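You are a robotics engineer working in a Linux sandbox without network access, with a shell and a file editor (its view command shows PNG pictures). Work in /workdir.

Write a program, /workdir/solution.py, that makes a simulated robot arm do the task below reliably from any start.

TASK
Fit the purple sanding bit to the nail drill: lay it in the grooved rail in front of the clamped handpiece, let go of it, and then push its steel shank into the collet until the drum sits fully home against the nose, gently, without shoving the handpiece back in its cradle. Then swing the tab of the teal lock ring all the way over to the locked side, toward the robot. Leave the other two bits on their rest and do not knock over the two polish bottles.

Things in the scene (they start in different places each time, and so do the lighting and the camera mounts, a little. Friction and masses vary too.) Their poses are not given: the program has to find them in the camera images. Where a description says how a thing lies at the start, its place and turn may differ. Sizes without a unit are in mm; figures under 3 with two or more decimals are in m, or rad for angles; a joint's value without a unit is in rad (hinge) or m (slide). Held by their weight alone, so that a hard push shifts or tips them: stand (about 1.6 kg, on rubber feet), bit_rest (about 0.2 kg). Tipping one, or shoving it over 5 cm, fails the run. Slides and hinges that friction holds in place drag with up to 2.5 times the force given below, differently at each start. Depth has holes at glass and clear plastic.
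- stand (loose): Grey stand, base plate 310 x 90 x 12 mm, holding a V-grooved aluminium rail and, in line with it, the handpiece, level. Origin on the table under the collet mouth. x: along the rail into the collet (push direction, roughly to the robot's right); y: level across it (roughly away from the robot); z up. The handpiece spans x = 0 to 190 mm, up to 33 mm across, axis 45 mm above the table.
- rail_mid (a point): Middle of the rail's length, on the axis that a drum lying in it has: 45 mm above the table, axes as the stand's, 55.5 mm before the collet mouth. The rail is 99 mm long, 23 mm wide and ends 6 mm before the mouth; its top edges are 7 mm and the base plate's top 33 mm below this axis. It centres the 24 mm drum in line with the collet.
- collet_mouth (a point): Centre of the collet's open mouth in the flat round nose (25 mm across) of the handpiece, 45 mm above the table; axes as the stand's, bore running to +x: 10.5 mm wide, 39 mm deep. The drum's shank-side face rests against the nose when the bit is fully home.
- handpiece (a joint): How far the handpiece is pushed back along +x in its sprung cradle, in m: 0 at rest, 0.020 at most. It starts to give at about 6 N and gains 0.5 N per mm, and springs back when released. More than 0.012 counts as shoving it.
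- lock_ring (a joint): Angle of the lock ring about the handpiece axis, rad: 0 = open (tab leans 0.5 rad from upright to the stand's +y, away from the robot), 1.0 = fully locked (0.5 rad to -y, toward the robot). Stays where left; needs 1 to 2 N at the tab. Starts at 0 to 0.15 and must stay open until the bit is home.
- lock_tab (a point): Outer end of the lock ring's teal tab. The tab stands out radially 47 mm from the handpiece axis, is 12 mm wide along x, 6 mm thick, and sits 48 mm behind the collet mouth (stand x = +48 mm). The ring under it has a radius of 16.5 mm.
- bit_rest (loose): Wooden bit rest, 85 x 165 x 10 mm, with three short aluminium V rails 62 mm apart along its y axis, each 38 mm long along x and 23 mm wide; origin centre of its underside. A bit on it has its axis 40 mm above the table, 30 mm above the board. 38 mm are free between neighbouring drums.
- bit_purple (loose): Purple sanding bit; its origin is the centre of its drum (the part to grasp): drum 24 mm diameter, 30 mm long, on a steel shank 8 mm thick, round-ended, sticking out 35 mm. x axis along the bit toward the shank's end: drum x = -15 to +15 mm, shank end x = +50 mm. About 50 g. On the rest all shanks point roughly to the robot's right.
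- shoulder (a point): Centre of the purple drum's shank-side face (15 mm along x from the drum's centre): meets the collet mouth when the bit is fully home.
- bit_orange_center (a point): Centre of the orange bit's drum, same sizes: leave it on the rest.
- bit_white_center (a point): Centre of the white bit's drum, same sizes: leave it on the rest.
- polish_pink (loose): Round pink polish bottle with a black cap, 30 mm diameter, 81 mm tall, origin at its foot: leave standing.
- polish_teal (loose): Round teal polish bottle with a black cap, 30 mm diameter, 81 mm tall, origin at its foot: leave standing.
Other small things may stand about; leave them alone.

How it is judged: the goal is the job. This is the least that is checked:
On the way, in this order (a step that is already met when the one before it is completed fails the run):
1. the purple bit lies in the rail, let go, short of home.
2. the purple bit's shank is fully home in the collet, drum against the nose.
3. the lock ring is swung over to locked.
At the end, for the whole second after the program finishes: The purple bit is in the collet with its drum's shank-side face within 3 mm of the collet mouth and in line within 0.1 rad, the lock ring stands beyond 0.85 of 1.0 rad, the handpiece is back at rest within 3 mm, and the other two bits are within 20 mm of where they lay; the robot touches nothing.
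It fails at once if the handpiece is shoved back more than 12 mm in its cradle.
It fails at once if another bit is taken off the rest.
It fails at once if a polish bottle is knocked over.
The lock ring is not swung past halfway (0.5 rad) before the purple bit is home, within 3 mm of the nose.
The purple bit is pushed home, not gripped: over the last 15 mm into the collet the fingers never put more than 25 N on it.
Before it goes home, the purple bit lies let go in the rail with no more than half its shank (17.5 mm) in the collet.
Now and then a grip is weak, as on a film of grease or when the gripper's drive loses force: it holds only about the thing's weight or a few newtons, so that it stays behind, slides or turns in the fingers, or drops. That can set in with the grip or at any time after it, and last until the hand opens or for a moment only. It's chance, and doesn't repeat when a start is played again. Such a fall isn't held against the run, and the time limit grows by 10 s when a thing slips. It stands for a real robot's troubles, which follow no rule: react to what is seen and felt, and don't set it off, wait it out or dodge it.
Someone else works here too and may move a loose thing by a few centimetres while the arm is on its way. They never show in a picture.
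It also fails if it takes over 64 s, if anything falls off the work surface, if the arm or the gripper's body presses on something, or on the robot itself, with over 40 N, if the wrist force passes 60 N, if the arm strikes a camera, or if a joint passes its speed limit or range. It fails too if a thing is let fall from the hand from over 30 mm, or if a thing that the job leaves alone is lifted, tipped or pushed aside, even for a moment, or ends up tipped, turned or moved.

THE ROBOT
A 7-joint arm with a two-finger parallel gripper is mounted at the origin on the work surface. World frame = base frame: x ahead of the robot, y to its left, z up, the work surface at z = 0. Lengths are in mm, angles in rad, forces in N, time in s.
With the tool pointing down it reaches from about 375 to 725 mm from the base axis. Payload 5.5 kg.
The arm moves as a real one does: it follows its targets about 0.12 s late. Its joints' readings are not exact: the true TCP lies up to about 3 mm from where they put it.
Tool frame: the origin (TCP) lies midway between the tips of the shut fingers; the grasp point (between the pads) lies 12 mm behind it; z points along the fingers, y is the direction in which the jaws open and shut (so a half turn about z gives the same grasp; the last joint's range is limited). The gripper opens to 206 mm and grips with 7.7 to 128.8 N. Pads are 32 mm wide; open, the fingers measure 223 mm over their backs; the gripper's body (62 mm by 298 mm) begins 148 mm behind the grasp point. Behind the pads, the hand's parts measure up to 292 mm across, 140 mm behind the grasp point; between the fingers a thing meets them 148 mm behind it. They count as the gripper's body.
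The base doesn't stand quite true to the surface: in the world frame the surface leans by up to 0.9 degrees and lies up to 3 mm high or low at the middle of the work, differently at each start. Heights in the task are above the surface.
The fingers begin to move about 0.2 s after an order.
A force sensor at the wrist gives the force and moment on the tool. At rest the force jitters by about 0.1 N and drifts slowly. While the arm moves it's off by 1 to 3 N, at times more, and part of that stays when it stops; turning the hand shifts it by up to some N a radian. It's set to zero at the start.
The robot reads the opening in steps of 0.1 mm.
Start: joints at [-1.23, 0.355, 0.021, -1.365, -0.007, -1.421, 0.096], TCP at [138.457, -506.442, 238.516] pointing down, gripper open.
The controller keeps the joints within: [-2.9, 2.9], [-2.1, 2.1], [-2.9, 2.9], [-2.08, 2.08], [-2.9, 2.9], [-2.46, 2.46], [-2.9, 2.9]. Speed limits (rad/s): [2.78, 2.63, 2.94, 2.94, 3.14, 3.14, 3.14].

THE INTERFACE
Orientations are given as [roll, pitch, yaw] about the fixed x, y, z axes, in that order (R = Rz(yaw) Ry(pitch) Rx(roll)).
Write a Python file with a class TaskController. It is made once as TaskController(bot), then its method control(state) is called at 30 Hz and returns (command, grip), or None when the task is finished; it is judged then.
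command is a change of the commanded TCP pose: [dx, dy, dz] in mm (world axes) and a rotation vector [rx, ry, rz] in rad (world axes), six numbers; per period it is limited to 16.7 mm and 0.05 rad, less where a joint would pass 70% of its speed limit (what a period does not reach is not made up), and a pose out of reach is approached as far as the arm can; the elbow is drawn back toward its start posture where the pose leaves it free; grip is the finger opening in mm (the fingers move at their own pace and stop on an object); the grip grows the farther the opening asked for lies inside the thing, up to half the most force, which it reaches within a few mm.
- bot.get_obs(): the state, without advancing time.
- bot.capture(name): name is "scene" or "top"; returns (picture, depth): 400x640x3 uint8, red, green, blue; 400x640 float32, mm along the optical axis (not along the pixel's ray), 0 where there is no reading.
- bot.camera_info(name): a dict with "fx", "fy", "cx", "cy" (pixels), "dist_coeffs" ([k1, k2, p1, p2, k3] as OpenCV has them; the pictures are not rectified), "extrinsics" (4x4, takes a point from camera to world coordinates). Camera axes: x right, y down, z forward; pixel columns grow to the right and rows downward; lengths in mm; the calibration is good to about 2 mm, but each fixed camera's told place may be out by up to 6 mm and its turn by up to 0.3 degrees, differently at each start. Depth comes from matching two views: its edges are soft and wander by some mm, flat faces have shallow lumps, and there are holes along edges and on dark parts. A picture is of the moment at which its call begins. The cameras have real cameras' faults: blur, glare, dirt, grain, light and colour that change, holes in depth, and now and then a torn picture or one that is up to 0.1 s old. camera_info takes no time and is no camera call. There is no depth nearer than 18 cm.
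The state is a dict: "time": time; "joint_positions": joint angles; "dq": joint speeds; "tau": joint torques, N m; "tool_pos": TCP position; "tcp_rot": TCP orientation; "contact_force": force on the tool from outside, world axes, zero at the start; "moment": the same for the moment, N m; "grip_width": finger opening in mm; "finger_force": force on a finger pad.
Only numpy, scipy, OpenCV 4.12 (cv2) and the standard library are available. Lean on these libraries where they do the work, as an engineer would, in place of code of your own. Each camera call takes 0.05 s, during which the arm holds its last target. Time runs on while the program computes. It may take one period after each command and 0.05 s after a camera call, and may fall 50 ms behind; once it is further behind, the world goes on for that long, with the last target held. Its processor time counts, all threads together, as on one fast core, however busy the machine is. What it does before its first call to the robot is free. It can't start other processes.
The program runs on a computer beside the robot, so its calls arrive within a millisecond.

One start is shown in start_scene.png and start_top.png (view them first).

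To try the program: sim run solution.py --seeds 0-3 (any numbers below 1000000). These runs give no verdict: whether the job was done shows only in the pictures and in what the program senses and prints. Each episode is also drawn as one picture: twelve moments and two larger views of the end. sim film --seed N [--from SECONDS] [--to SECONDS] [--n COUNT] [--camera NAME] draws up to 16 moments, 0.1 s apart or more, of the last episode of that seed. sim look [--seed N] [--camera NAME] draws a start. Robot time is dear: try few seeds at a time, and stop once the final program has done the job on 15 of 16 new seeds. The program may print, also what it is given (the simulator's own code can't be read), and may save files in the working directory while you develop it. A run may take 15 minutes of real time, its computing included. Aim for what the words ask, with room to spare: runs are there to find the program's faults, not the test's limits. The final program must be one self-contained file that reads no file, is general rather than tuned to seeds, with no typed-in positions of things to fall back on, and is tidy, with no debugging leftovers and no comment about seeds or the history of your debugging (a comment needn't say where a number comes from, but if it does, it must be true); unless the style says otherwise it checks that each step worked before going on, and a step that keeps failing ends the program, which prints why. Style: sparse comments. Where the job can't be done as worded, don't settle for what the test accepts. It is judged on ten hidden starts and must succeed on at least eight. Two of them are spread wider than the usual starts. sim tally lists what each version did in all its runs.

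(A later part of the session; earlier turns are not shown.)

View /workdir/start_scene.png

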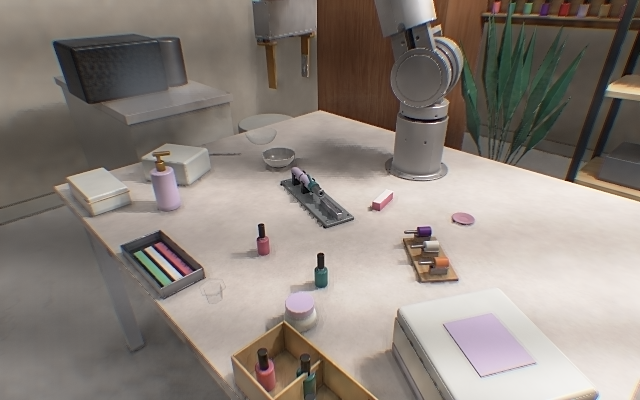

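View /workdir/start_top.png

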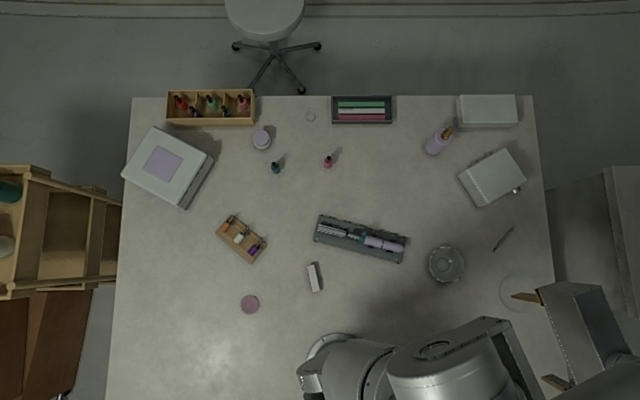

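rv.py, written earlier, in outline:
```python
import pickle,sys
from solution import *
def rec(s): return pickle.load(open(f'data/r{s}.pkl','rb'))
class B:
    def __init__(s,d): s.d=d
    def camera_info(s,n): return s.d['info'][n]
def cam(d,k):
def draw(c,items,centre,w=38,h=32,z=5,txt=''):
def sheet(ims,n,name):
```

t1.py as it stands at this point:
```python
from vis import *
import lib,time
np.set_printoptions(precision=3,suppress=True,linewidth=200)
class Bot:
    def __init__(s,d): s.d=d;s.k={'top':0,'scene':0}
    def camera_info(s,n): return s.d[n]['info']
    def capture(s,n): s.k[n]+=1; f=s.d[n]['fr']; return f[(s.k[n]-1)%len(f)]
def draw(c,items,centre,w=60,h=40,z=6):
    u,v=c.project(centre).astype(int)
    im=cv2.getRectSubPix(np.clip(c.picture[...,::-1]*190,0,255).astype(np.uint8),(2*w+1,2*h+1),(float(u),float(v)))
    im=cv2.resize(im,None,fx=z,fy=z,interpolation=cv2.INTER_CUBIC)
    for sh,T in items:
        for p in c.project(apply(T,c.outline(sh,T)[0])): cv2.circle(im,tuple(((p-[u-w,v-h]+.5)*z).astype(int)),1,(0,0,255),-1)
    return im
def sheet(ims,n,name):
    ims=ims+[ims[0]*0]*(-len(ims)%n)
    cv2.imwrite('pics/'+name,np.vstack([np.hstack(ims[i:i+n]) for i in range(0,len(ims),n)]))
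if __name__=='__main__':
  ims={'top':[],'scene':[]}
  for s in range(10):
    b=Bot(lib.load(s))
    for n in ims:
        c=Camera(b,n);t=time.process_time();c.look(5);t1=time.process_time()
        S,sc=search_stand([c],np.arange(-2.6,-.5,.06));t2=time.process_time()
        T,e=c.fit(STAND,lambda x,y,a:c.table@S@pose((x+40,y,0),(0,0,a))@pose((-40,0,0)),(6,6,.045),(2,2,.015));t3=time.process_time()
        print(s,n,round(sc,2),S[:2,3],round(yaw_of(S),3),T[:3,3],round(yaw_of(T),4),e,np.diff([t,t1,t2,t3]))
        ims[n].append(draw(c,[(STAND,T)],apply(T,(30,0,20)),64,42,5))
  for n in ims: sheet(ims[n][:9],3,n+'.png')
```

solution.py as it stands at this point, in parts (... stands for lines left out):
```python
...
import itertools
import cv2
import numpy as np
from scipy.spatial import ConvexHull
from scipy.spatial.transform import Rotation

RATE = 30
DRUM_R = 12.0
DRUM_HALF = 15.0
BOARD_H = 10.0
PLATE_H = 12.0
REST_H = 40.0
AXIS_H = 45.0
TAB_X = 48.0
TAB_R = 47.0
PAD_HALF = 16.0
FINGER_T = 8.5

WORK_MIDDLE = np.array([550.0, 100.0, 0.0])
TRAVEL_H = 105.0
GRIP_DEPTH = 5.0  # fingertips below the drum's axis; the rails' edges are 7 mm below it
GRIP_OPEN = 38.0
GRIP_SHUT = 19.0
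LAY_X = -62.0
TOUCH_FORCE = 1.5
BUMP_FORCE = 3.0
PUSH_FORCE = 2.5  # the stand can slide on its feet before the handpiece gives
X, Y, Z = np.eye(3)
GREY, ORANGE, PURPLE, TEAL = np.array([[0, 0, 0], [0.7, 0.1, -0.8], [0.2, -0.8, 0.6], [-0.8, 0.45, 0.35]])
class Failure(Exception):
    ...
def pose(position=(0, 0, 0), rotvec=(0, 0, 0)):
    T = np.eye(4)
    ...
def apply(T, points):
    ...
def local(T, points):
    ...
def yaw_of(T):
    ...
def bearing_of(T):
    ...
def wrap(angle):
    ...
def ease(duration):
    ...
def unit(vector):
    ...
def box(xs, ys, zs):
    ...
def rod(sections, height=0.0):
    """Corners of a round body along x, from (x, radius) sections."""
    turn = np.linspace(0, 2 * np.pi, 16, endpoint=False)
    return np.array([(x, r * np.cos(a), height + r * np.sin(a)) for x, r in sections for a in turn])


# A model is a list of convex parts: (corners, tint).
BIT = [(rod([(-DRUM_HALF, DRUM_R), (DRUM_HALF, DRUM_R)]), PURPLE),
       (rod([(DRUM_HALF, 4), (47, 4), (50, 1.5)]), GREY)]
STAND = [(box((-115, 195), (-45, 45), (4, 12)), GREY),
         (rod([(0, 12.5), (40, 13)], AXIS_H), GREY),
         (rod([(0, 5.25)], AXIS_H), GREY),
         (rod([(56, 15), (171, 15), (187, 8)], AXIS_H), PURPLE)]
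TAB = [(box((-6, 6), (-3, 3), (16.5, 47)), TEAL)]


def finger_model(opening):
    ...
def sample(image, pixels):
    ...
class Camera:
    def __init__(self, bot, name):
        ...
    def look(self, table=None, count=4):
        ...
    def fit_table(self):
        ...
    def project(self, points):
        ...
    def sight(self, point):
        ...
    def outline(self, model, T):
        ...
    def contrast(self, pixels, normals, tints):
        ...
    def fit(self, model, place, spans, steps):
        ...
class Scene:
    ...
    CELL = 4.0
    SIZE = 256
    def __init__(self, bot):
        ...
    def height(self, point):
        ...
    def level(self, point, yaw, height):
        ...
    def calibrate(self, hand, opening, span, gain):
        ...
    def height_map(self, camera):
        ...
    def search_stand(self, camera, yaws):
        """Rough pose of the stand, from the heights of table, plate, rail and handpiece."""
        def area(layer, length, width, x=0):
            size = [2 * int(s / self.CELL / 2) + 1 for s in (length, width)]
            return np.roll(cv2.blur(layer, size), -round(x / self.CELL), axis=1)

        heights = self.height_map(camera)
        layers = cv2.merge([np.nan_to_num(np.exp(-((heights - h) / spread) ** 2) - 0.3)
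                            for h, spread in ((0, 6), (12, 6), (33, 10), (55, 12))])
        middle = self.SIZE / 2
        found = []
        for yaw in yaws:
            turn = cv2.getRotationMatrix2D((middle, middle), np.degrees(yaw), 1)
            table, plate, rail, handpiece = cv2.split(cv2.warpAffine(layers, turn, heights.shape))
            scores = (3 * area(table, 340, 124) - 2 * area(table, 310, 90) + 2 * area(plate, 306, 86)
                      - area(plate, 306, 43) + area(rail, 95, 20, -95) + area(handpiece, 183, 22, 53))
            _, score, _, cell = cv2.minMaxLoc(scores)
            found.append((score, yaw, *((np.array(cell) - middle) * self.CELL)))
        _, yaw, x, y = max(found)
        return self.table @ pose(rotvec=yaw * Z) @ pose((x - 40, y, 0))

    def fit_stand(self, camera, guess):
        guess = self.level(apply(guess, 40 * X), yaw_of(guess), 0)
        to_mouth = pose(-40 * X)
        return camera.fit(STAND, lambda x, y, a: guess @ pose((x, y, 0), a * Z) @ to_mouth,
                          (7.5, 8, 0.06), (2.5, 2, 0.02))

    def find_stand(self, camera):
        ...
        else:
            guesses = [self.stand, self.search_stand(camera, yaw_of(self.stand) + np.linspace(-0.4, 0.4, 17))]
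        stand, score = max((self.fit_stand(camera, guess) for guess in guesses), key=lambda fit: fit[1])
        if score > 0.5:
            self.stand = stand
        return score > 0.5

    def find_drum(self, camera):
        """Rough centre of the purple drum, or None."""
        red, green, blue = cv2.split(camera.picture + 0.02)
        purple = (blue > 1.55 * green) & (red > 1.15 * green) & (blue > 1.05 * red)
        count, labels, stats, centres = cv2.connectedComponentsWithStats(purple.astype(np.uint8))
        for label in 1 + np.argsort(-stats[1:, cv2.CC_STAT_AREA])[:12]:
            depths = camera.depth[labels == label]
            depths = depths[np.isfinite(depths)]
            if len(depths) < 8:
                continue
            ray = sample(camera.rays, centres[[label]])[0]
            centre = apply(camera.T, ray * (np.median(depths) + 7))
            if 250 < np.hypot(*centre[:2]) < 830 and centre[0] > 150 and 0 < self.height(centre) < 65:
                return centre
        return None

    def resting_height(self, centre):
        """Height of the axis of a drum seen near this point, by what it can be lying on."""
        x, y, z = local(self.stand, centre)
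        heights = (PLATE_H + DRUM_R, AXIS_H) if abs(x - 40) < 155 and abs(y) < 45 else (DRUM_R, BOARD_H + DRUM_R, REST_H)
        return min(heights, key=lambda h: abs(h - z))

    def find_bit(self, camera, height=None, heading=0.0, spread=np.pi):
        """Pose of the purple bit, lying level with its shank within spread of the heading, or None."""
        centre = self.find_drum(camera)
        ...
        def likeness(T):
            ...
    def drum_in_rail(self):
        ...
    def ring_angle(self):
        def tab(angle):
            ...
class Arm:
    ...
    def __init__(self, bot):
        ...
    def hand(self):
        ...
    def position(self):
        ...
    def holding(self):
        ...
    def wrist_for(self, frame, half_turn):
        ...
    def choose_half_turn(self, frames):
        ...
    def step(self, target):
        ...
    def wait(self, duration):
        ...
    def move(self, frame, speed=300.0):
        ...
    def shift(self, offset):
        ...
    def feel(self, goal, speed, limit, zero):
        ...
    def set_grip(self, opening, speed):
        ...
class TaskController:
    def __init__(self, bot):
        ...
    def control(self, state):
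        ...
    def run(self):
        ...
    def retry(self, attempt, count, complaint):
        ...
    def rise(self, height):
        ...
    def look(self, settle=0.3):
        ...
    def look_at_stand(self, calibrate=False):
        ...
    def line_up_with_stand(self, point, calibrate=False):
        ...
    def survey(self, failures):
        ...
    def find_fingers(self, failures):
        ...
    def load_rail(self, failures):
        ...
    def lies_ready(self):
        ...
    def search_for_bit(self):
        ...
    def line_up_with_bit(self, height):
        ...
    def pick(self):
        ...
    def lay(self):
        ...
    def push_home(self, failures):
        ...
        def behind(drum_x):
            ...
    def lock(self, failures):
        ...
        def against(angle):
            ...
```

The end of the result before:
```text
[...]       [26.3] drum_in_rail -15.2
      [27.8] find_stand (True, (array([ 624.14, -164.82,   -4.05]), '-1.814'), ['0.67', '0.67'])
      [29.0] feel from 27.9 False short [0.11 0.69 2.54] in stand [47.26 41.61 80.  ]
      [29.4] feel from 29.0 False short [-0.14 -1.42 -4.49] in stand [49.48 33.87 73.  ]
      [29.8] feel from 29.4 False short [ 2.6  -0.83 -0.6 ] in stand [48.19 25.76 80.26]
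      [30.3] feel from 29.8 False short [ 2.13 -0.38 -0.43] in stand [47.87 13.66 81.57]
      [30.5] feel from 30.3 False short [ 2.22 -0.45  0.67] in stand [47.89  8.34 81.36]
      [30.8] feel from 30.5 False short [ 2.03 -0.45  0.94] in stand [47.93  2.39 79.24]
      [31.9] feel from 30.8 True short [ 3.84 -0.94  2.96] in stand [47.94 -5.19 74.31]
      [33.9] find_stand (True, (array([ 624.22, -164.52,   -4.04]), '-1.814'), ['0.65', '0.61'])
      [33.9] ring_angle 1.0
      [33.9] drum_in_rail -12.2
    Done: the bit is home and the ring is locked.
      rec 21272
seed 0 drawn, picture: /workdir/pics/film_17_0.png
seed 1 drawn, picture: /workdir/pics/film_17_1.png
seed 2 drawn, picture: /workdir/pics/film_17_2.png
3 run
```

```bash
cd /workdir; python3 rv.py 1 34.3 34.9 1; python3 rv.py 0 30.4 33.3 3; cat > t5.py <<'E'
from rv import *
ims=[]
for s in (0,1,2,3):
    d=rec(s);k=len(d['looks'])-1;c=cam(d,k);S=d['stand']
    f=[f for f in d['fits'] if f[0]==k and f[1] in('other','bit')][-1]
    for it in ([],[(STAND,S),(BIT[:1],S@pose((-15,0,45)))],[(BIT[:1],f[3])]):
        ims.append(draw(c,it,apply(S,(0,0,45)),26,16,12))
sheet(ims,3,'f.png')
for s,k in ((1,2),(2,3),(2,4),(2,5)):
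    d=rec(s);c=cam(d,k);T=[f for f in d['fits'] if f[1]=='bit'][-1][3];u,v=c.project(T[:3,3]).round().astype(int)
    p=c.picture[v-4:v+5:2,u-4:u+5:2]+.02;print(s,k);print(np.hstack([p[...,1],p[...,0]/p[...,1],p[...,2]/p[...,1]]));print(c.depth[v-4:v+5:2,u-4:u+5:2]-local(c.T,T[:3,3])[2])
E
python3 t5.py
```

View /workdir/pics/f.png

```text
34.33 [-49.46  -0.25  43.  ] [-50.55  -0.7   42.47] [-4.84 -2.05  0.27] 0.0 0.4 0.0
34.36 [-49.23  -0.25  43.  ] [-50.29  -0.42  42.62] [-4.78 -2.    0.35] 0.0 0.4 0.0
34.39 [-49.    -0.25  43.  ] [-50.05  -0.2   42.73] [-5.11 -2.19  0.13] 0.0 0.4 0.0
34.42 [-48.77  -0.25  43.  ] [-49.86  -0.06  42.79] [-7.95 -3.17  0.16] 0.0 0.4 1.6
34.46 [-48.54  -0.25  43.  ] [-49.76  -0.01  42.8 ] [-11.24  -4.27   0.89] 0.0 0.4 3.2
34.49 [-51.48  -0.25  43.  ] [-49.73  -0.02  42.76] [-11.47  -4.57   1.43] 0.0 0.4 3.2
34.52 [-51.81  -0.25  43.  ] [-49.74  -0.04  42.73] [-10.63  -4.45   1.39] 0.0 0.4 2.8
34.56 [-52.73  -0.25  43.  ] [-49.75  -0.04  42.73] [-10.78  -4.61   1.65] 0.0 0.4 3.0
34.59 [-53.98  -0.25  43.  ] [-49.76  -0.04  42.73] [-10.83  -4.4    1.55] 0.0 0.4 2.8
34.62 [-55.23  -0.25  43.  ] [-49.76  -0.03  42.73] [-10.21  -3.96   1.59] 0.0 0.4 2.8
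34.66 [-56.14  -0.25  43.  ] [-49.91   0.01  42.74] [-6.13 -2.71  0.7 ] 0.0 0.4 0.7
34.69 [-56.48  -0.25  43.  ] [-50.31   0.07  42.75] [-4.5  -2.31  0.16] 0.0 0.4 0.0
34.73 [-56.48  -0.26  43.38] [-51.01   0.14  42.74] [-4.3  -2.08 -0.05] 0.0 0.4 0.0
34.76 [-56.49  -0.27  44.52] [-51.86   0.24  42.74] [-4.61 -2.28 -0.23] 0.0 0.4 0.0
34.79 [-56.5   -0.29  46.38] [-52.71   0.34  42.73] [-5.03 -1.91 -0.02] 0.0 0.4 0.0
34.83 [-56.52  -0.32  48.92] [-53.46   0.42  42.73] [-5.1  -1.66 -0.21] 0.0 0.4 0.0
34.86 [-56.54  -0.36  52.08] [-54.08   0.23  42.74] [-5.   -0.21 -0.45] 0.0 0.4 0.0
34.89 [-56.56  -0.4   55.78] [-54.52  -0.88  43.06] [-4.81 -0.98 -1.89] 0.0 0.4 0.0
30.40 [47.06 37.42 77.47] [46.34 39.81 76.39] [0.18 2.93 0.31] 0.0 0.4 0.0
30.50 [47.06 35.02 77.47] [46.38 36.26 73.84] [ 0.06  2.19 -0.74] 0.0 0.4 0.0
30.60 [47.06 32.66 77.71] [46.42 33.46 73.58] [ 0.4   2.15 -0.29] 0.0 0.4 0.0
30.70 [47.06 30.38 78.44] [47.16 32.   75.48] [-0.64  3.34 -1.09] 0.0 0.4 0.7
30.80 [47.06 28.1  79.16] [48.27 30.63 77.77] [-0.42  3.6  -1.02] 0.0 0.4 0.7
30.90 [47.06 25.82 79.88] [48.68 28.54 79.23] [-0.07  3.71 -0.63] 0.0 0.4 0.8
31.00 [47.06 23.54 80.61] [48.37 26.25 80.04] [1.74 4.59 1.22] 0.0 0.4 1.3
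31.10 [47.06 21.14 81.01] [48.14 24.01 80.81] [2.74 4.7  2.25] 0.0 0.4 1.4
31.20 [47.06 18.67 81.26] [47.63 21.64 81.29] [1.79 5.05 2.6 ] 0.0 0.4 1.5
31.30 [47.06 16.19 81.51] [47.08 18.95 81.41] [0.8  4.85 2.35] 0.0 0.4 1.4
31.40 [47.06 13.72 81.75] [46.81 16.15 81.47] [0.77 4.46 2.46] 0.0 0.4 1.3
31.50 [47.06 11.25 82.  ] [46.76 13.56 81.64] [0.46 4.02 2.31] 0.0 0.4 1.2
31.60 [47.06  8.92 81.44] [46.79 11.19 81.85] [0.49 4.06 2.37] 0.0 0.4 1.1
31.70 [47.06  6.6  80.88] [46.82  8.95 81.56] [0.01 4.5  2.51] 0.0 0.4 1.3
31.80 [47.06  4.38 80.1 ] [46.89  6.7  80.93] [0.31 4.81 3.35] 0.0 0.4 1.4
31.90 [47.06  2.22 79.2 ] [46.95  4.4  80.17] [0.3  4.66 3.11] 0.0 0.4 1.5
32.00 [47.06  0.06 78.3 ] [46.98  2.16 79.23] [0.07 4.37 3.43] 0.0 0.4 1.5
32.10 [47.06 -0.49 77.89] [47.02 -0.07 78.33] [0.08 3.87 3.75] 0.0 0.4 1.5
32.20 [47.06 -1.05 77.48] [47.02 -1.33 77.79] [0.36 3.44 3.82] 0.0 0.4 1.4
32.30 [47.06 -1.61 77.07] [46.99 -1.24 77.5 ] [0.47 3.77 3.16] 0.0 0.4 1.2
32.40 [47.06 -2.16 76.66] [46.98 -1.39 77.12] [0.01 3.7  3.92] 0.0 0.4 1.5
32.50 [47.06 -2.72 76.26] [47.   -2.12 76.67] [-0.08  3.35  3.91] 0.0 0.4 1.5
32.60 [47.06 -3.27 75.85] [47.01 -2.89 76.23] [0.64 3.52 4.28] 0.0 0.4 1.5
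32.70 [47.06 -3.83 75.44] [47.   -3.49 75.83] [0.45 3.5  4.31] 0.0 0.4 1.5
32.80 [47.06 -4.39 75.03] [47.   -4.01 75.44] [0.56 3.33 4.37] 0.0 0.4 1.5
32.90 [47.06 -4.94 74.62] [47.   -4.56 75.04] [0.49 2.82 4.7 ] 0.0 0.4 1.6
33.00 [47.06 -3.88 75.4 ] [47.02 -4.88 74.71] [0.34 3.96 8.62] 0.0 0.4 2.9
33.10 [47.06 -0.88 75.4 ] [47.04 -4.9  74.72] [0.02 3.63 8.32] 0.0 0.4 2.9
33.20 [47.06  2.12 75.4 ] [46.98 -2.56 75.88] [ 0.23  1.7  -0.  ] 0.0 0.4 0.0
33.30 [47.03  2.1  78.63] [46.88  1.58 77.62] [-0.04  2.9   0.09] 0.0 0.4 0.0
1 2
[[0.91 0.66 0.56 0.52 0.57 1.17 1.18 1.19 1.2  1.21 0.79 0.73 0.69 0.67 0.67]
 [0.76 0.51 0.51 0.54 0.58 1.2  1.24 1.21 1.19 1.16 0.93 0.92 0.86 0.77 0.71]
 [0.31 0.33 0.34 0.31 0.5  1.4  1.36 1.27 1.22 1.15 1.5  1.43 1.22 0.94 0.78]
 [0.58 0.48 0.43 0.33 0.38 1.28 1.29 1.27 1.16 1.09 1.45 1.53 1.45 1.18 0.84]
 [0.54 0.59 0.66 0.83 1.31 1.29 1.27 1.22 1.12 1.09 1.37 1.38 1.25 1.04 0.94]]
[[ 30.14  31.44  31.54  33.14  29.14]
 [ 16.74   8.84  16.04  23.54  24.44]
 [ -6.96  -3.56  -3.06   6.84  19.34]
 [-10.66 -12.26  -7.96  -3.36   4.94]
 [ -5.86  -5.56  -2.56   5.34   8.24]]
2 3
[[0.26 0.38 0.42 0.38 0.76 1.41 1.4  1.45 1.46 1.15 1.14 1.4  1.55 1.55 1.2 ]
 [0.41 0.38 0.4  0.46 0.41 1.32 1.53 1.56 1.48 1.46 1.2  1.61 1.8  1.72 1.61]
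 [0.26 0.34 0.38 0.4  0.46 1.56 1.6  1.58 1.56 1.46 1.16 1.62 1.78 1.83 1.69]
 [0.37 0.33 0.36 0.39 0.42 1.4  1.54 1.55 1.56 1.49 0.97 1.36 1.64 1.77 1.66]
 [0.49 0.37 0.33 0.37 0.48 1.28 1.39 1.54 1.52 1.38 0.84 1.06 1.43 1.58 1.37]]
[[ 31.11  14.31  14.91  24.21  39.31]
 [ 38.41   3.61  -5.49  -6.89  -0.79]
 [ 36.01   4.11 -10.69 -15.59 -16.99]
 [ 34.21   3.51 -11.69 -20.39 -23.29]
 [ 31.11   5.81  -9.79 -21.59 -24.19]]
2 4
[[0.27 0.23 0.67 0.66 0.91 1.6  1.74 1.24 1.24 1.15 1.54 1.46 1.12 1.04 0.97]
 [0.29 0.27 0.33 0.33 0.36 1.61 1.68 1.59 1.59 1.48 1.67 1.79 1.66 1.51 1.2 ]
 [0.33 0.35 0.34 0.66 0.5  1.51 1.52 1.56 1.27 1.35 1.51 1.69 1.78 1.37 1.32]
 [0.29 0.33 0.46 0.4  0.34 1.51 1.54 1.37 1.39 1.39 1.28 1.6  1.48 1.34 1.21]
 [0.55 0.29 0.42 0.38 0.4  1.22 1.55 1.36 1.31 1.22 1.03 1.38 1.35 1.16 1.03]]
[[  3.73  -8.77 -15.97 -11.27  11.43]
 [  2.03  -7.57 -13.57  -9.97   4.43]
 [ -1.07  -6.87 -13.37 -13.47  -9.27]
 [  1.43  -8.67 -12.27 -13.97 -10.37]
 [  7.43  -3.97 -13.07 -11.97  -8.57]]
2 5
[[0.26 0.26 0.74 0.71 1.13 1.63 1.63 1.22 1.22 1.1  1.45 1.16 1.02 0.98 0.99]
 [0.28 0.24 0.36 0.28 0.34 1.63 1.77 1.5  1.68 1.52 1.63 1.74 1.41 1.45 1.12]
 [0.32 0.36 0.33 0.64 0.47 1.51 1.5  1.57 1.27 1.35 1.51 1.63 1.69 1.33 1.26]
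 [0.29 0.33 0.48 0.37 0.37 1.53 1.5  1.34 1.38 1.35 1.28 1.55 1.4  1.25 1.14]
 [0.56 0.31 0.41 0.39 0.4  1.22 1.5  1.36 1.27 1.22 1.04 1.36 1.28 1.09 1.03]]
[[  1.93 -10.17 -20.87 -14.97   9.93]
 [  0.53  -6.27 -13.77 -11.27  -0.07]
 [  1.73  -7.57 -13.57 -14.67  -9.67]
 [  2.73  -8.67 -12.97 -12.97  -7.37]
 [  8.43  -2.87 -10.87 -10.77  -4.37]]
```

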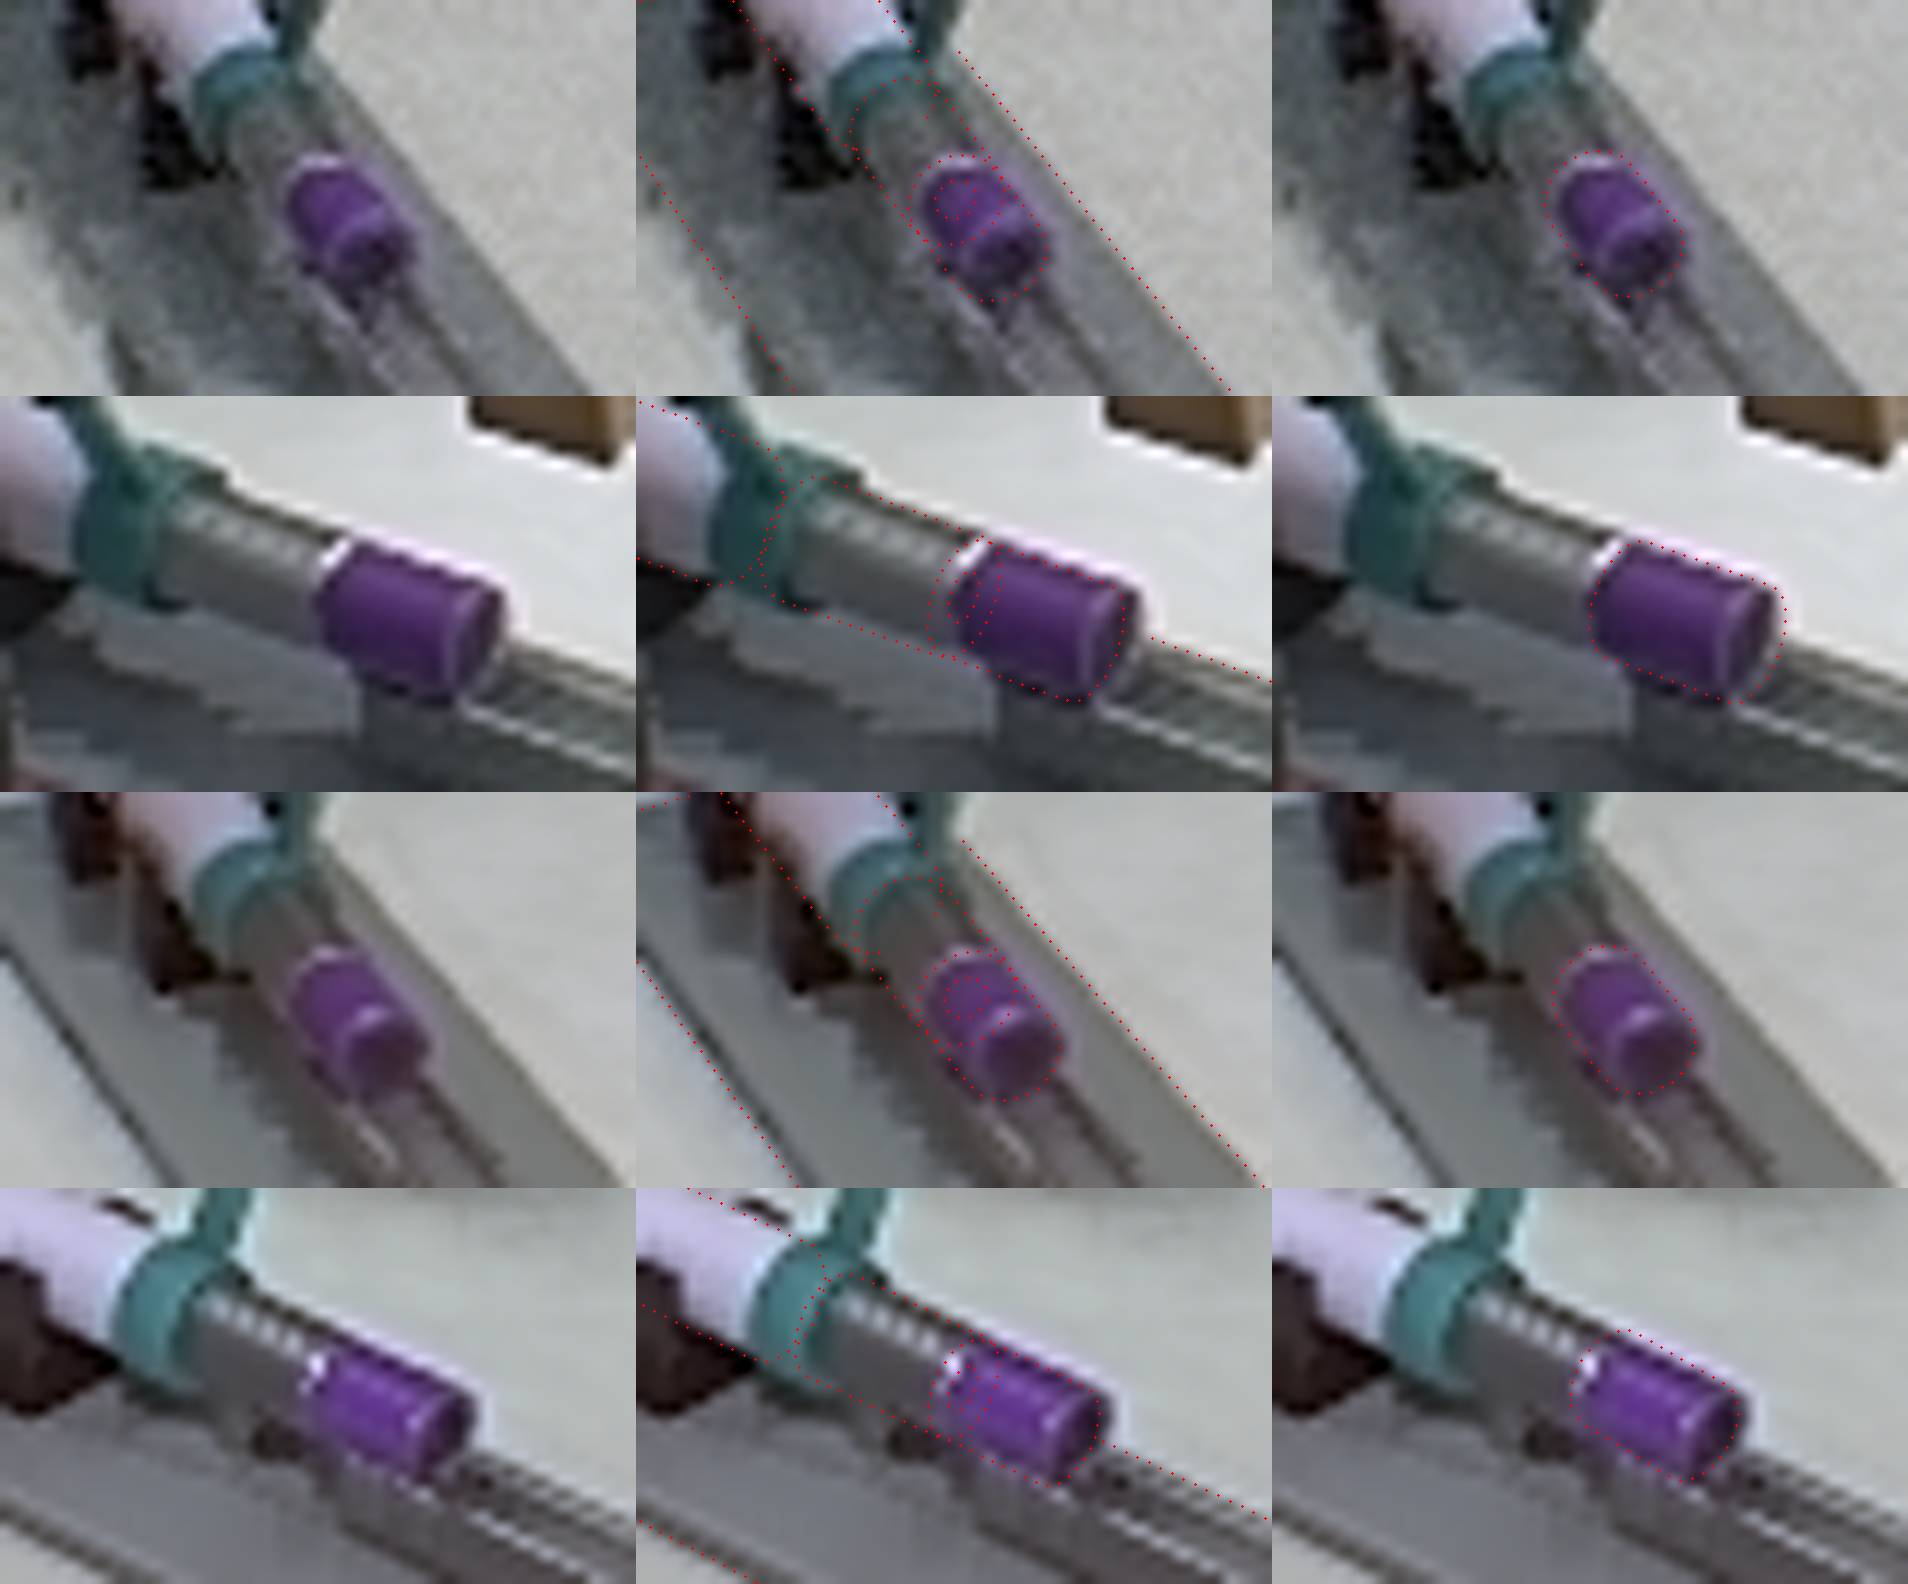

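```bash
cd /workdir; cat > ed.py <<'E'
s=open('solution.py').read()
def rep(a,b):
    global s
    assert a in s,a
    s=s.replace(a,b); open('solution.py','w').write(s)
def between(a,b,new):
    global s
    i=s.index(a);j=s.index(b,i) if b else len(s)
    s=s[:i]+new+s[j:]; open('solution.py','w').write(s)
E
python3 - <<'E'
from ed import *
rep("box((-115, 195), (-45, 45), (4, 12))","box((PLATE_X - 155, PLATE_X + 155), (-45, 45), (4, PLATE_H))")
rep("(40, 13)","(42, 13)")
rep("[(56, 15), (171, 15), (187, 8)]","[(58, 15), (173, 15), (189.5, 8)]")
rep("PLATE_H = 12.0\n","PLATE_H = 12.0\nPLATE_X = 42.5\n")
rep("20, -95) + area(handpiece, 183, 22, 53))","20, -55.5 - PLATE_X)\n                      + area(handpiece, 183, 22, 95 - PLATE_X))")
rep("pose((x - 40, y, 0))","pose((x - PLATE_X, y, 0))")
rep("apply(guess, 40 * X)","apply(guess, PLATE_X * X)")
rep("pose(-40 * X)","pose(-PLATE_X * X)")
rep("abs(x - 40) < 155","abs(x - PLATE_X) < 155")
between("    def find_drum","    def resting_height",'''    def find_drum(self, camera):
        """Rough centre of the purple drum: the most purple spot low over the table, off the lilac handpiece."""
        red, green, blue = cv2.split(np.log(cv2.GaussianBlur(camera.picture, None, 1) + 0.05))
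        purple = blue - green + 0.5 * (red - green) - 2 * np.maximum(red - blue, 0)
        rows, cols = np.nonzero(purple > 0.2)
        points = camera.cloud[rows, cols]
        x, y, z = local(self.stand, points).T
        reach = np.hypot(points[:, 0], points[:, 1])
        possible = (reach > 250) & (reach < 820) & (points[:, 0] > 150) & (z > 0) & (z < 66) & ((x < 40) | (x > 215) | (abs(y) > 28))
        if not possible.any():
            return None
        values = np.where(possible, purple[rows, cols], 0)
        peak = values.argmax()
        blob = (values > 0.55 * values[peak]) & (np.linalg.norm(points - points[peak], axis=1) < 40)
        if values[peak] < 0.35 or blob.sum() < 12:
            return None
        ray = camera.rays[rows[blob], cols[blob]].mean(0)
        return apply(camera.T, ray * (np.median(camera.depth[rows[blob], cols[blob]]) + 7))

''')
E
cat > t6.py <<'E'
from rv import *
import t1,lib,solution,inspect,textwrap
src=textwrap.dedent(inspect.getsource(Scene.find_drum)).replace("    if values[peak] <","    self.dbg=(values[peak],values[np.linalg.norm(points-points[peak],axis=1)>70].max(initial=0),blob.sum())\n    if values[peak] <")
exec(src);Scene.find_drum=find_drum
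ims=[]
for s in range(10):
    sc=Scene(t1.Bot(lib.load(s)));o=[]
    for c in (sc.top,sc.side):
        c.look(sc.table);sc.stand=None;sc.find_stand(c);p=sc.find_drum(c);b=sc.find_bit(c)
        print(s,c.name,np.array(sc.dbg),'coarse',local(b,p),'bit in stand',local(sc.stand,b[:3,3]),'%.3f %.3f'%(yaw_of(b),yaw_of(sc.stand)))
        ims.append(draw(c,[(BIT,b)],apply(b,10*X),19,14,10))
sheet(ims,5,'f.png')
for s in range(4):
    d=rec(s);sc.stand=d['stand']
    for k in range(2,len(d['looks'])):
        c=cam(d,k);sc.table=c.tab;sc.dbg=None;p=sc.find_drum(c);print(np.array(sc.dbg),None if p is None else round(float(sc.height(p))),end=' ')
    print()
E
python3 t6.py
```

View /workdir/pics/f.png

```text
0 top [ 0.575  0.227 48.   ] coarse [ 0.308  0.93  -2.987] bit in stand [-497.216  -86.411   40.   ] -1.514 -1.857
0 scene [  0.849   0.215 140.   ] coarse [0.83  0.355 1.378] bit in stand [-502.625  -93.978   40.   ] -1.512 -1.867
1 top [ 0.496  0.    30.   ] coarse [-1.198  0.544 -0.817] bit in stand [-296.25   -90.405   40.   ] -1.857 -1.299
1 scene [ 0.879  0.214 83.   ] coarse [ 4.913 -1.288 -0.048] bit in stand [-293.861  -93.445   40.   ] -1.822 -1.312
2 top [ 1.002  0.202 31.   ] coarse [ 1.016  0.417 -1.468] bit in stand [-356.16  -101.192   40.   ] -1.809 -1.812
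2 scene [ 0.734  0.    60.   ] coarse [3.03  0.296 2.542] bit in stand [-348.093 -100.485   40.   ] -1.864 -1.812
3 top [ 0.723  0.2   39.   ] coarse [-0.19  -1.433 -2.811] bit in stand [-246.482  -21.947   40.   ] -1.294 -1.532
3 scene [ 0.915  0.26  94.   ] coarse [ 2.183 -0.167 -0.491] bit in stand [-244.851  -20.766   40.   ] -1.314 -1.522
4 top [ 0.925  0.    40.   ] coarse [ 1.018  0.439 -0.093] bit in stand [-244.817 -117.418   40.   ] -1.767 -1.814
4 scene [ 0.729  0.    64.   ] coarse [4.096 0.853 1.229] bit in stand [-243.143 -123.418   40.   ] -1.699 -1.819
5 top [ 0.554  0.    48.   ] coarse [ 0.197  0.102 -1.682] bit in stand [-195.233 -194.685   40.   ] -1.719 -1.704
5 scene [ 1.079  0.248 77.   ] coarse [1.538 2.51  1.742] bit in stand [-196.09  -197.788   40.   ] -1.679 -1.699
6 top [ 1.055  0.    41.   ] coarse [0.873 0.201 0.579] bit in stand [-462.159  -21.494   40.   ] -1.612 -1.642
6 scene [ 0.761  0.    91.   ] coarse [0.518 2.391 1.806] bit in stand [-459.546  -29.046   40.   ] -1.539 -1.652
7 top [ 0.949  0.    45.   ] coarse [ 0.804 -0.616 -2.558] bit in stand [-318.004 -242.743   40.   ] -1.199 -1.722
7 scene [  0.869   0.327 102.   ] coarse [ 0.359 -0.754 -2.276] bit in stand [-311.894 -250.847   40.   ] -1.092 -1.742
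8 top [ 1.344  0.257 38.   ] coarse [-0.262 -0.476 -0.495] bit in stand [-313.959  137.875   40.   ] -1.877 -1.404
8 scene [ 0.829  0.241 65.   ] coarse [1.521 4.059 1.822] bit in stand [-313.464  132.531   40.   ] -1.864 -1.412
9 top [ 0.753  0.225 44.   ] coarse [-1.366  0.316 -2.796] bit in stand [-397.296   53.706   40.   ] -1.504 -1.409
9 scene [ 1.036  0.241 85.   ] coarse [1.931 0.175 0.095] bit in stand [-393.272   48.788   40.   ] -1.489 -1.412
[ 0.575  0.223 48.   ] 37 [  0.828   0.    144.   ] 41 [  0.845   0.    106.   ] 42 [  0.786   0.209 126.   ] 42 [  0.209   0.    109.   ] None [ 0.352  0.    11.   ] None [ 0.932  0.    47.   ] 49 [ 0.723  0.    26.   ] 51 [ 0.79   0.335 49.   ] 47 [ 0.788  0.247 47.   ] 47 [ 0.811  0.344 47.   ] 45 
[ 0.496  0.    29.   ] 40 [ 0.826  0.    85.   ] 40 [ 0.834  0.233 85.   ] 40 [ 0.756  0.231 79.   ] 42 [ 0.728  0.211 79.   ] 42 [0.25 0.   5.  ] None None None [ 0.852  0.248 94.   ] 46 [ 0.769  0.    90.   ] 46 [ 0.927  0.262 85.   ] 45 [ 0.877  0.202 85.   ] 45 [ 0.898  0.211 86.   ] 46 [ 0.898  0.211 85.   ] 46 [ 0.928  0.253 86.   ] 45 
[ 0.991  0.2   31.   ] 39 [ 0.758  0.    62.   ] 42 [ 0.71  0.   43.  ] 43 [ 0.67  0.   36.  ] 43 None None [0.315 0.    7.   ] None [ 0.845  0.    50.   ] 49 [ 0.616  0.    19.   ] 47 [ 0.836  0.    55.   ] 48 [ 0.865  0.    57.   ] 47 [ 0.802  0.    58.   ] 49 
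[ 0.727  0.205 38.   ] 40 [ 1.022  0.288 98.   ] 39 [  0.991   0.22  101.   ] 40 [ 0.99  0.   99.  ] 41 [0.201 0.    3.   ] None [0.417 0.207 7.   ] None [ 1.02   0.205 87.   ] 44 [ 1.017  0.304 83.   ] 45 [ 1.03   0.205 73.   ] 45
```

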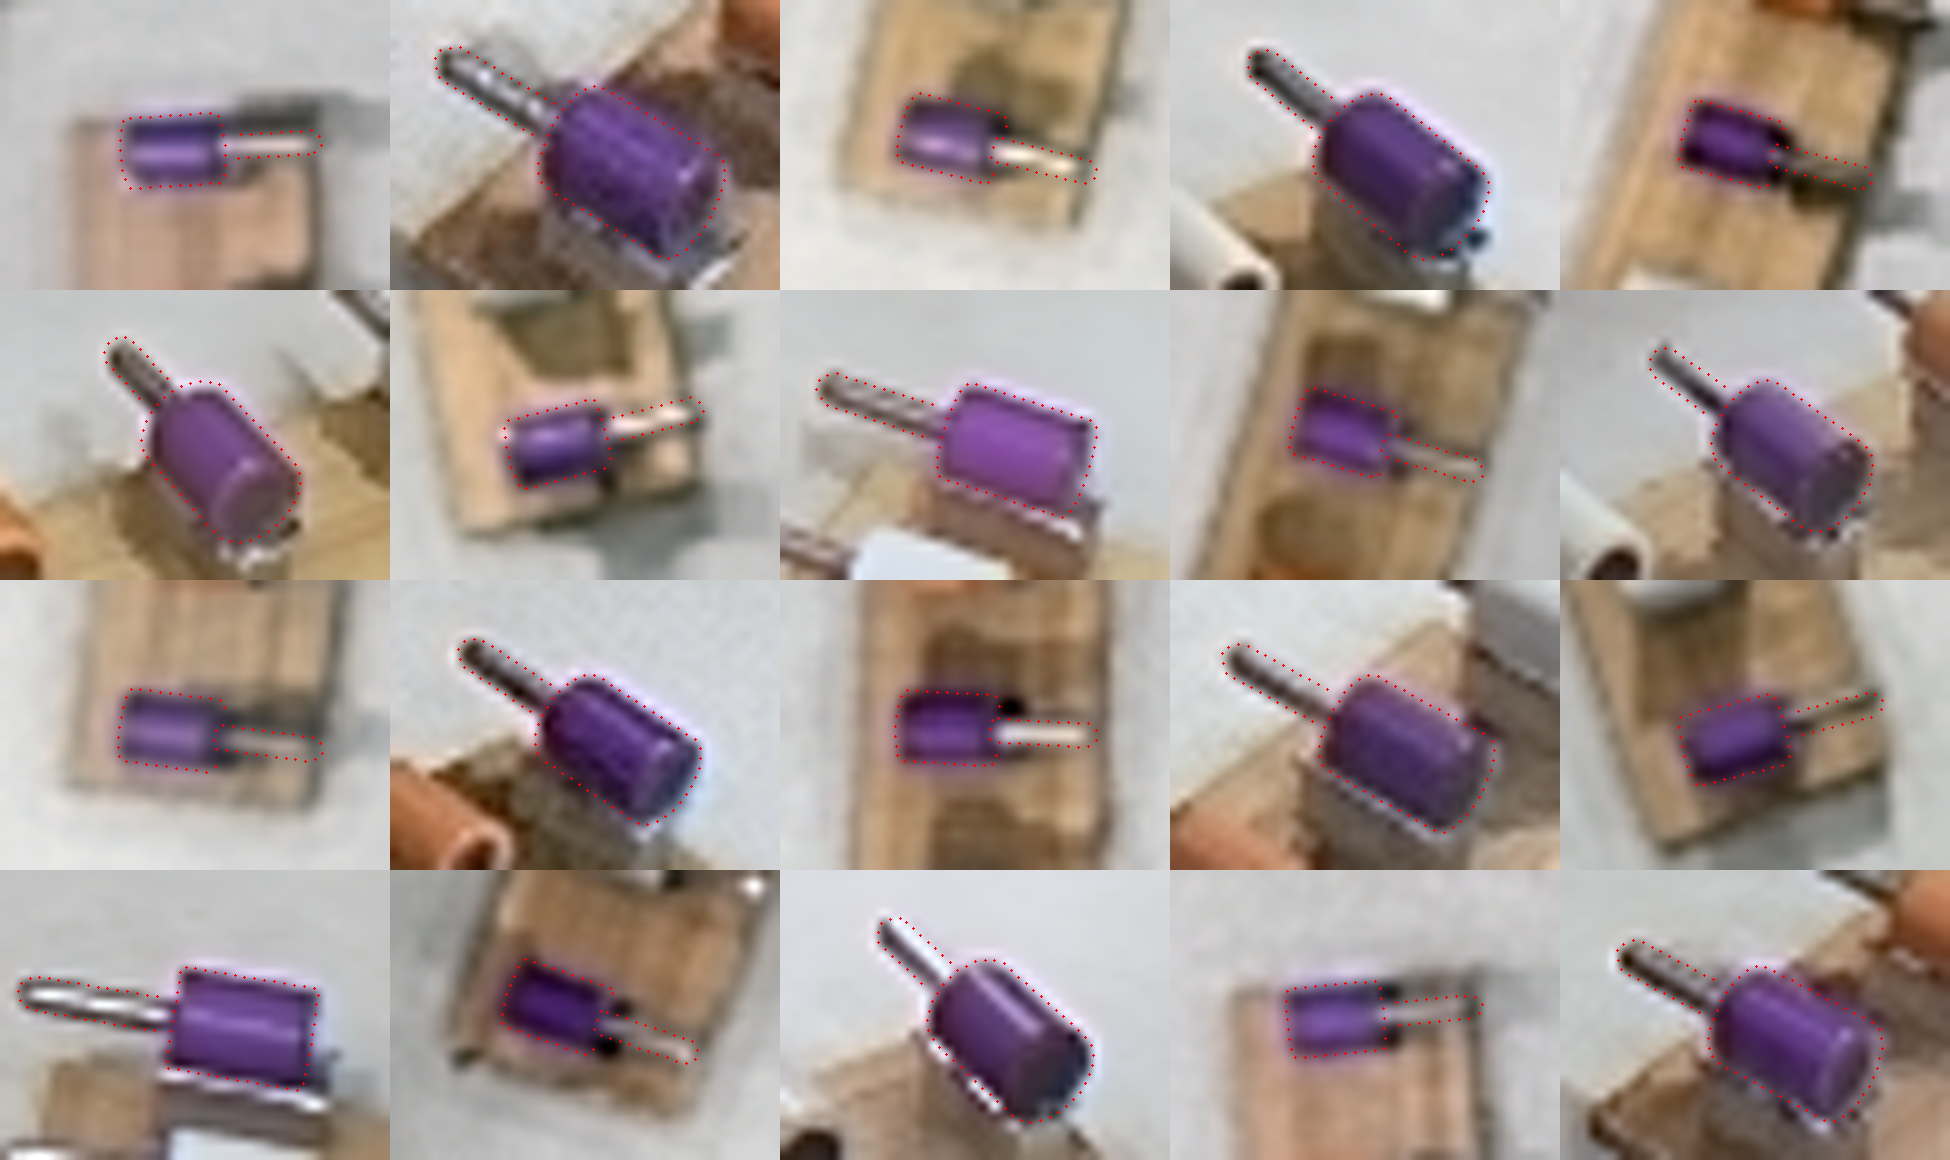

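```bash
cd /workdir; cat > t7.py <<'E'
from rv import *
import t1,lib,solution,copy
S=[]
for s in range(10):
    sc=Scene(t1.Bot(lib.load(s)));sc.find_stand(sc.top) if sc.top.look(sc.table) is None else 0
    v=[]
    for i in range(2):
      for c in (sc.top,sc.side): c.look(sc.table);v.append(copy.copy(c))
    S.append((sc,v))
for r,ch,rs,tw in [(12,0,4,1),(11.5,1.5,4,1),(11,1.5,4,1),(11.5,1.5,3.5,1),(11.5,1.5,3.5,2),(11,1.5,3.5,2),(11.5,1.5,4,2),(11.5,1.5,3.5,3),(12,1.5,3.5,3),(11.5,1.5,3,2)]:
    solution.BIT[:]=[(rod([(-15,r-ch),(-15+ch+.01,r),(15-ch-.01,r),(15,r-ch)]),PURPLE*tw),(rod([(15,rs),(47,rs),(49.5,1.5)]),GREY)]
    R=np.array([[ (*b[:2,3],yaw_of(b)) for c in v for b in [sc.find_bit(c,40,-1.57,.8)]] for sc,v in S])
    dy=(R[:,0::2,2]-R[:,1::2,2])
    print(r,ch,rs,tw,'dyaw %.3f %.3f'%(dy.mean(),dy.std()),'rep',(R[:,1]-R[:,3]).std(0),'mean d',(R[:,1::2,:2]-R[:,0::2,:2]).mean((0,1)),R[:,1,2])
E
python3 t7.py
```

```text
12 0 4 1 dyaw -0.026 0.045 rep [0.073 0.169 0.005] mean d [-1.543 -0.03 ] [-1.508 -1.83  -1.865 -1.315 -1.7   -1.68  -1.545 -1.092 -1.867 -1.487]
11.5 1.5 4 1 dyaw -0.023 0.040 rep [0.225 0.145 0.004] mean d [-1.652 -0.912] [-1.538 -1.808 -1.858 -1.325 -1.7   -1.678 -1.548 -1.102 -1.86  -1.492]
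11 1.5 4 1 dyaw -0.027 0.041 rep [0.092 0.141 0.003] mean d [-1.517 -1.38 ] [-1.548 -1.798 -1.858 -1.323 -1.7   -1.673 -1.553 -1.092 -1.86  -1.492]
11.5 1.5 3.5 1 dyaw -0.024 0.034 rep [0.128 0.106 0.004] mean d [-1.597 -0.783] [-1.5   -1.798 -1.858 -1.318 -1.692 -1.668 -1.538 -1.172 -1.827 -1.477]
11.5 1.5 3.5 2 dyaw -0.025 0.034 rep [0.093 0.125 0.005] mean d [-1.618 -0.758] [-1.49  -1.808 -1.858 -1.318 -1.692 -1.673 -1.538 -1.17  -1.82  -1.477]
11 1.5 3.5 2 dyaw -0.012 0.042 rep [0.159 0.091 0.004] mean d [-1.561 -1.411] [-1.515 -1.798 -1.85  -1.323 -1.69  -1.66  -1.548 -1.18  -1.967 -1.482]
11.5 1.5 4 2 dyaw -0.023 0.039 rep [0.151 0.176 0.004] mean d [-1.672 -0.89 ] [-1.523 -1.808 -1.858 -1.325 -1.7   -1.678 -1.548 -1.102 -1.86  -1.485]
11.5 1.5 3.5 3 dyaw -0.019 0.040 rep [0.198 0.387 0.044] mean d [-1.67  -0.827] [-1.49  -1.803 -1.858 -1.315 -1.7   -1.673 -1.538 -1.17  -1.82  -1.477]
12 1.5 3.5 3 dyaw -0.030 0.035 rep [0.213 0.132 0.009] mean d [-1.658 -0.334] [-1.478 -1.803 -1.858 -1.318 -1.692 -1.678 -1.528 -1.165 -1.822 -1.497]
11.5 1.5 3 2 dyaw -0.033 0.033 rep [0.258 0.185 0.008] mean d [-1.508 -0.743] [-1.498 -1.808 -1.85  -1.313 -1.692 -1.66  -1.548 -1.162 -1.82  -1.462]
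```

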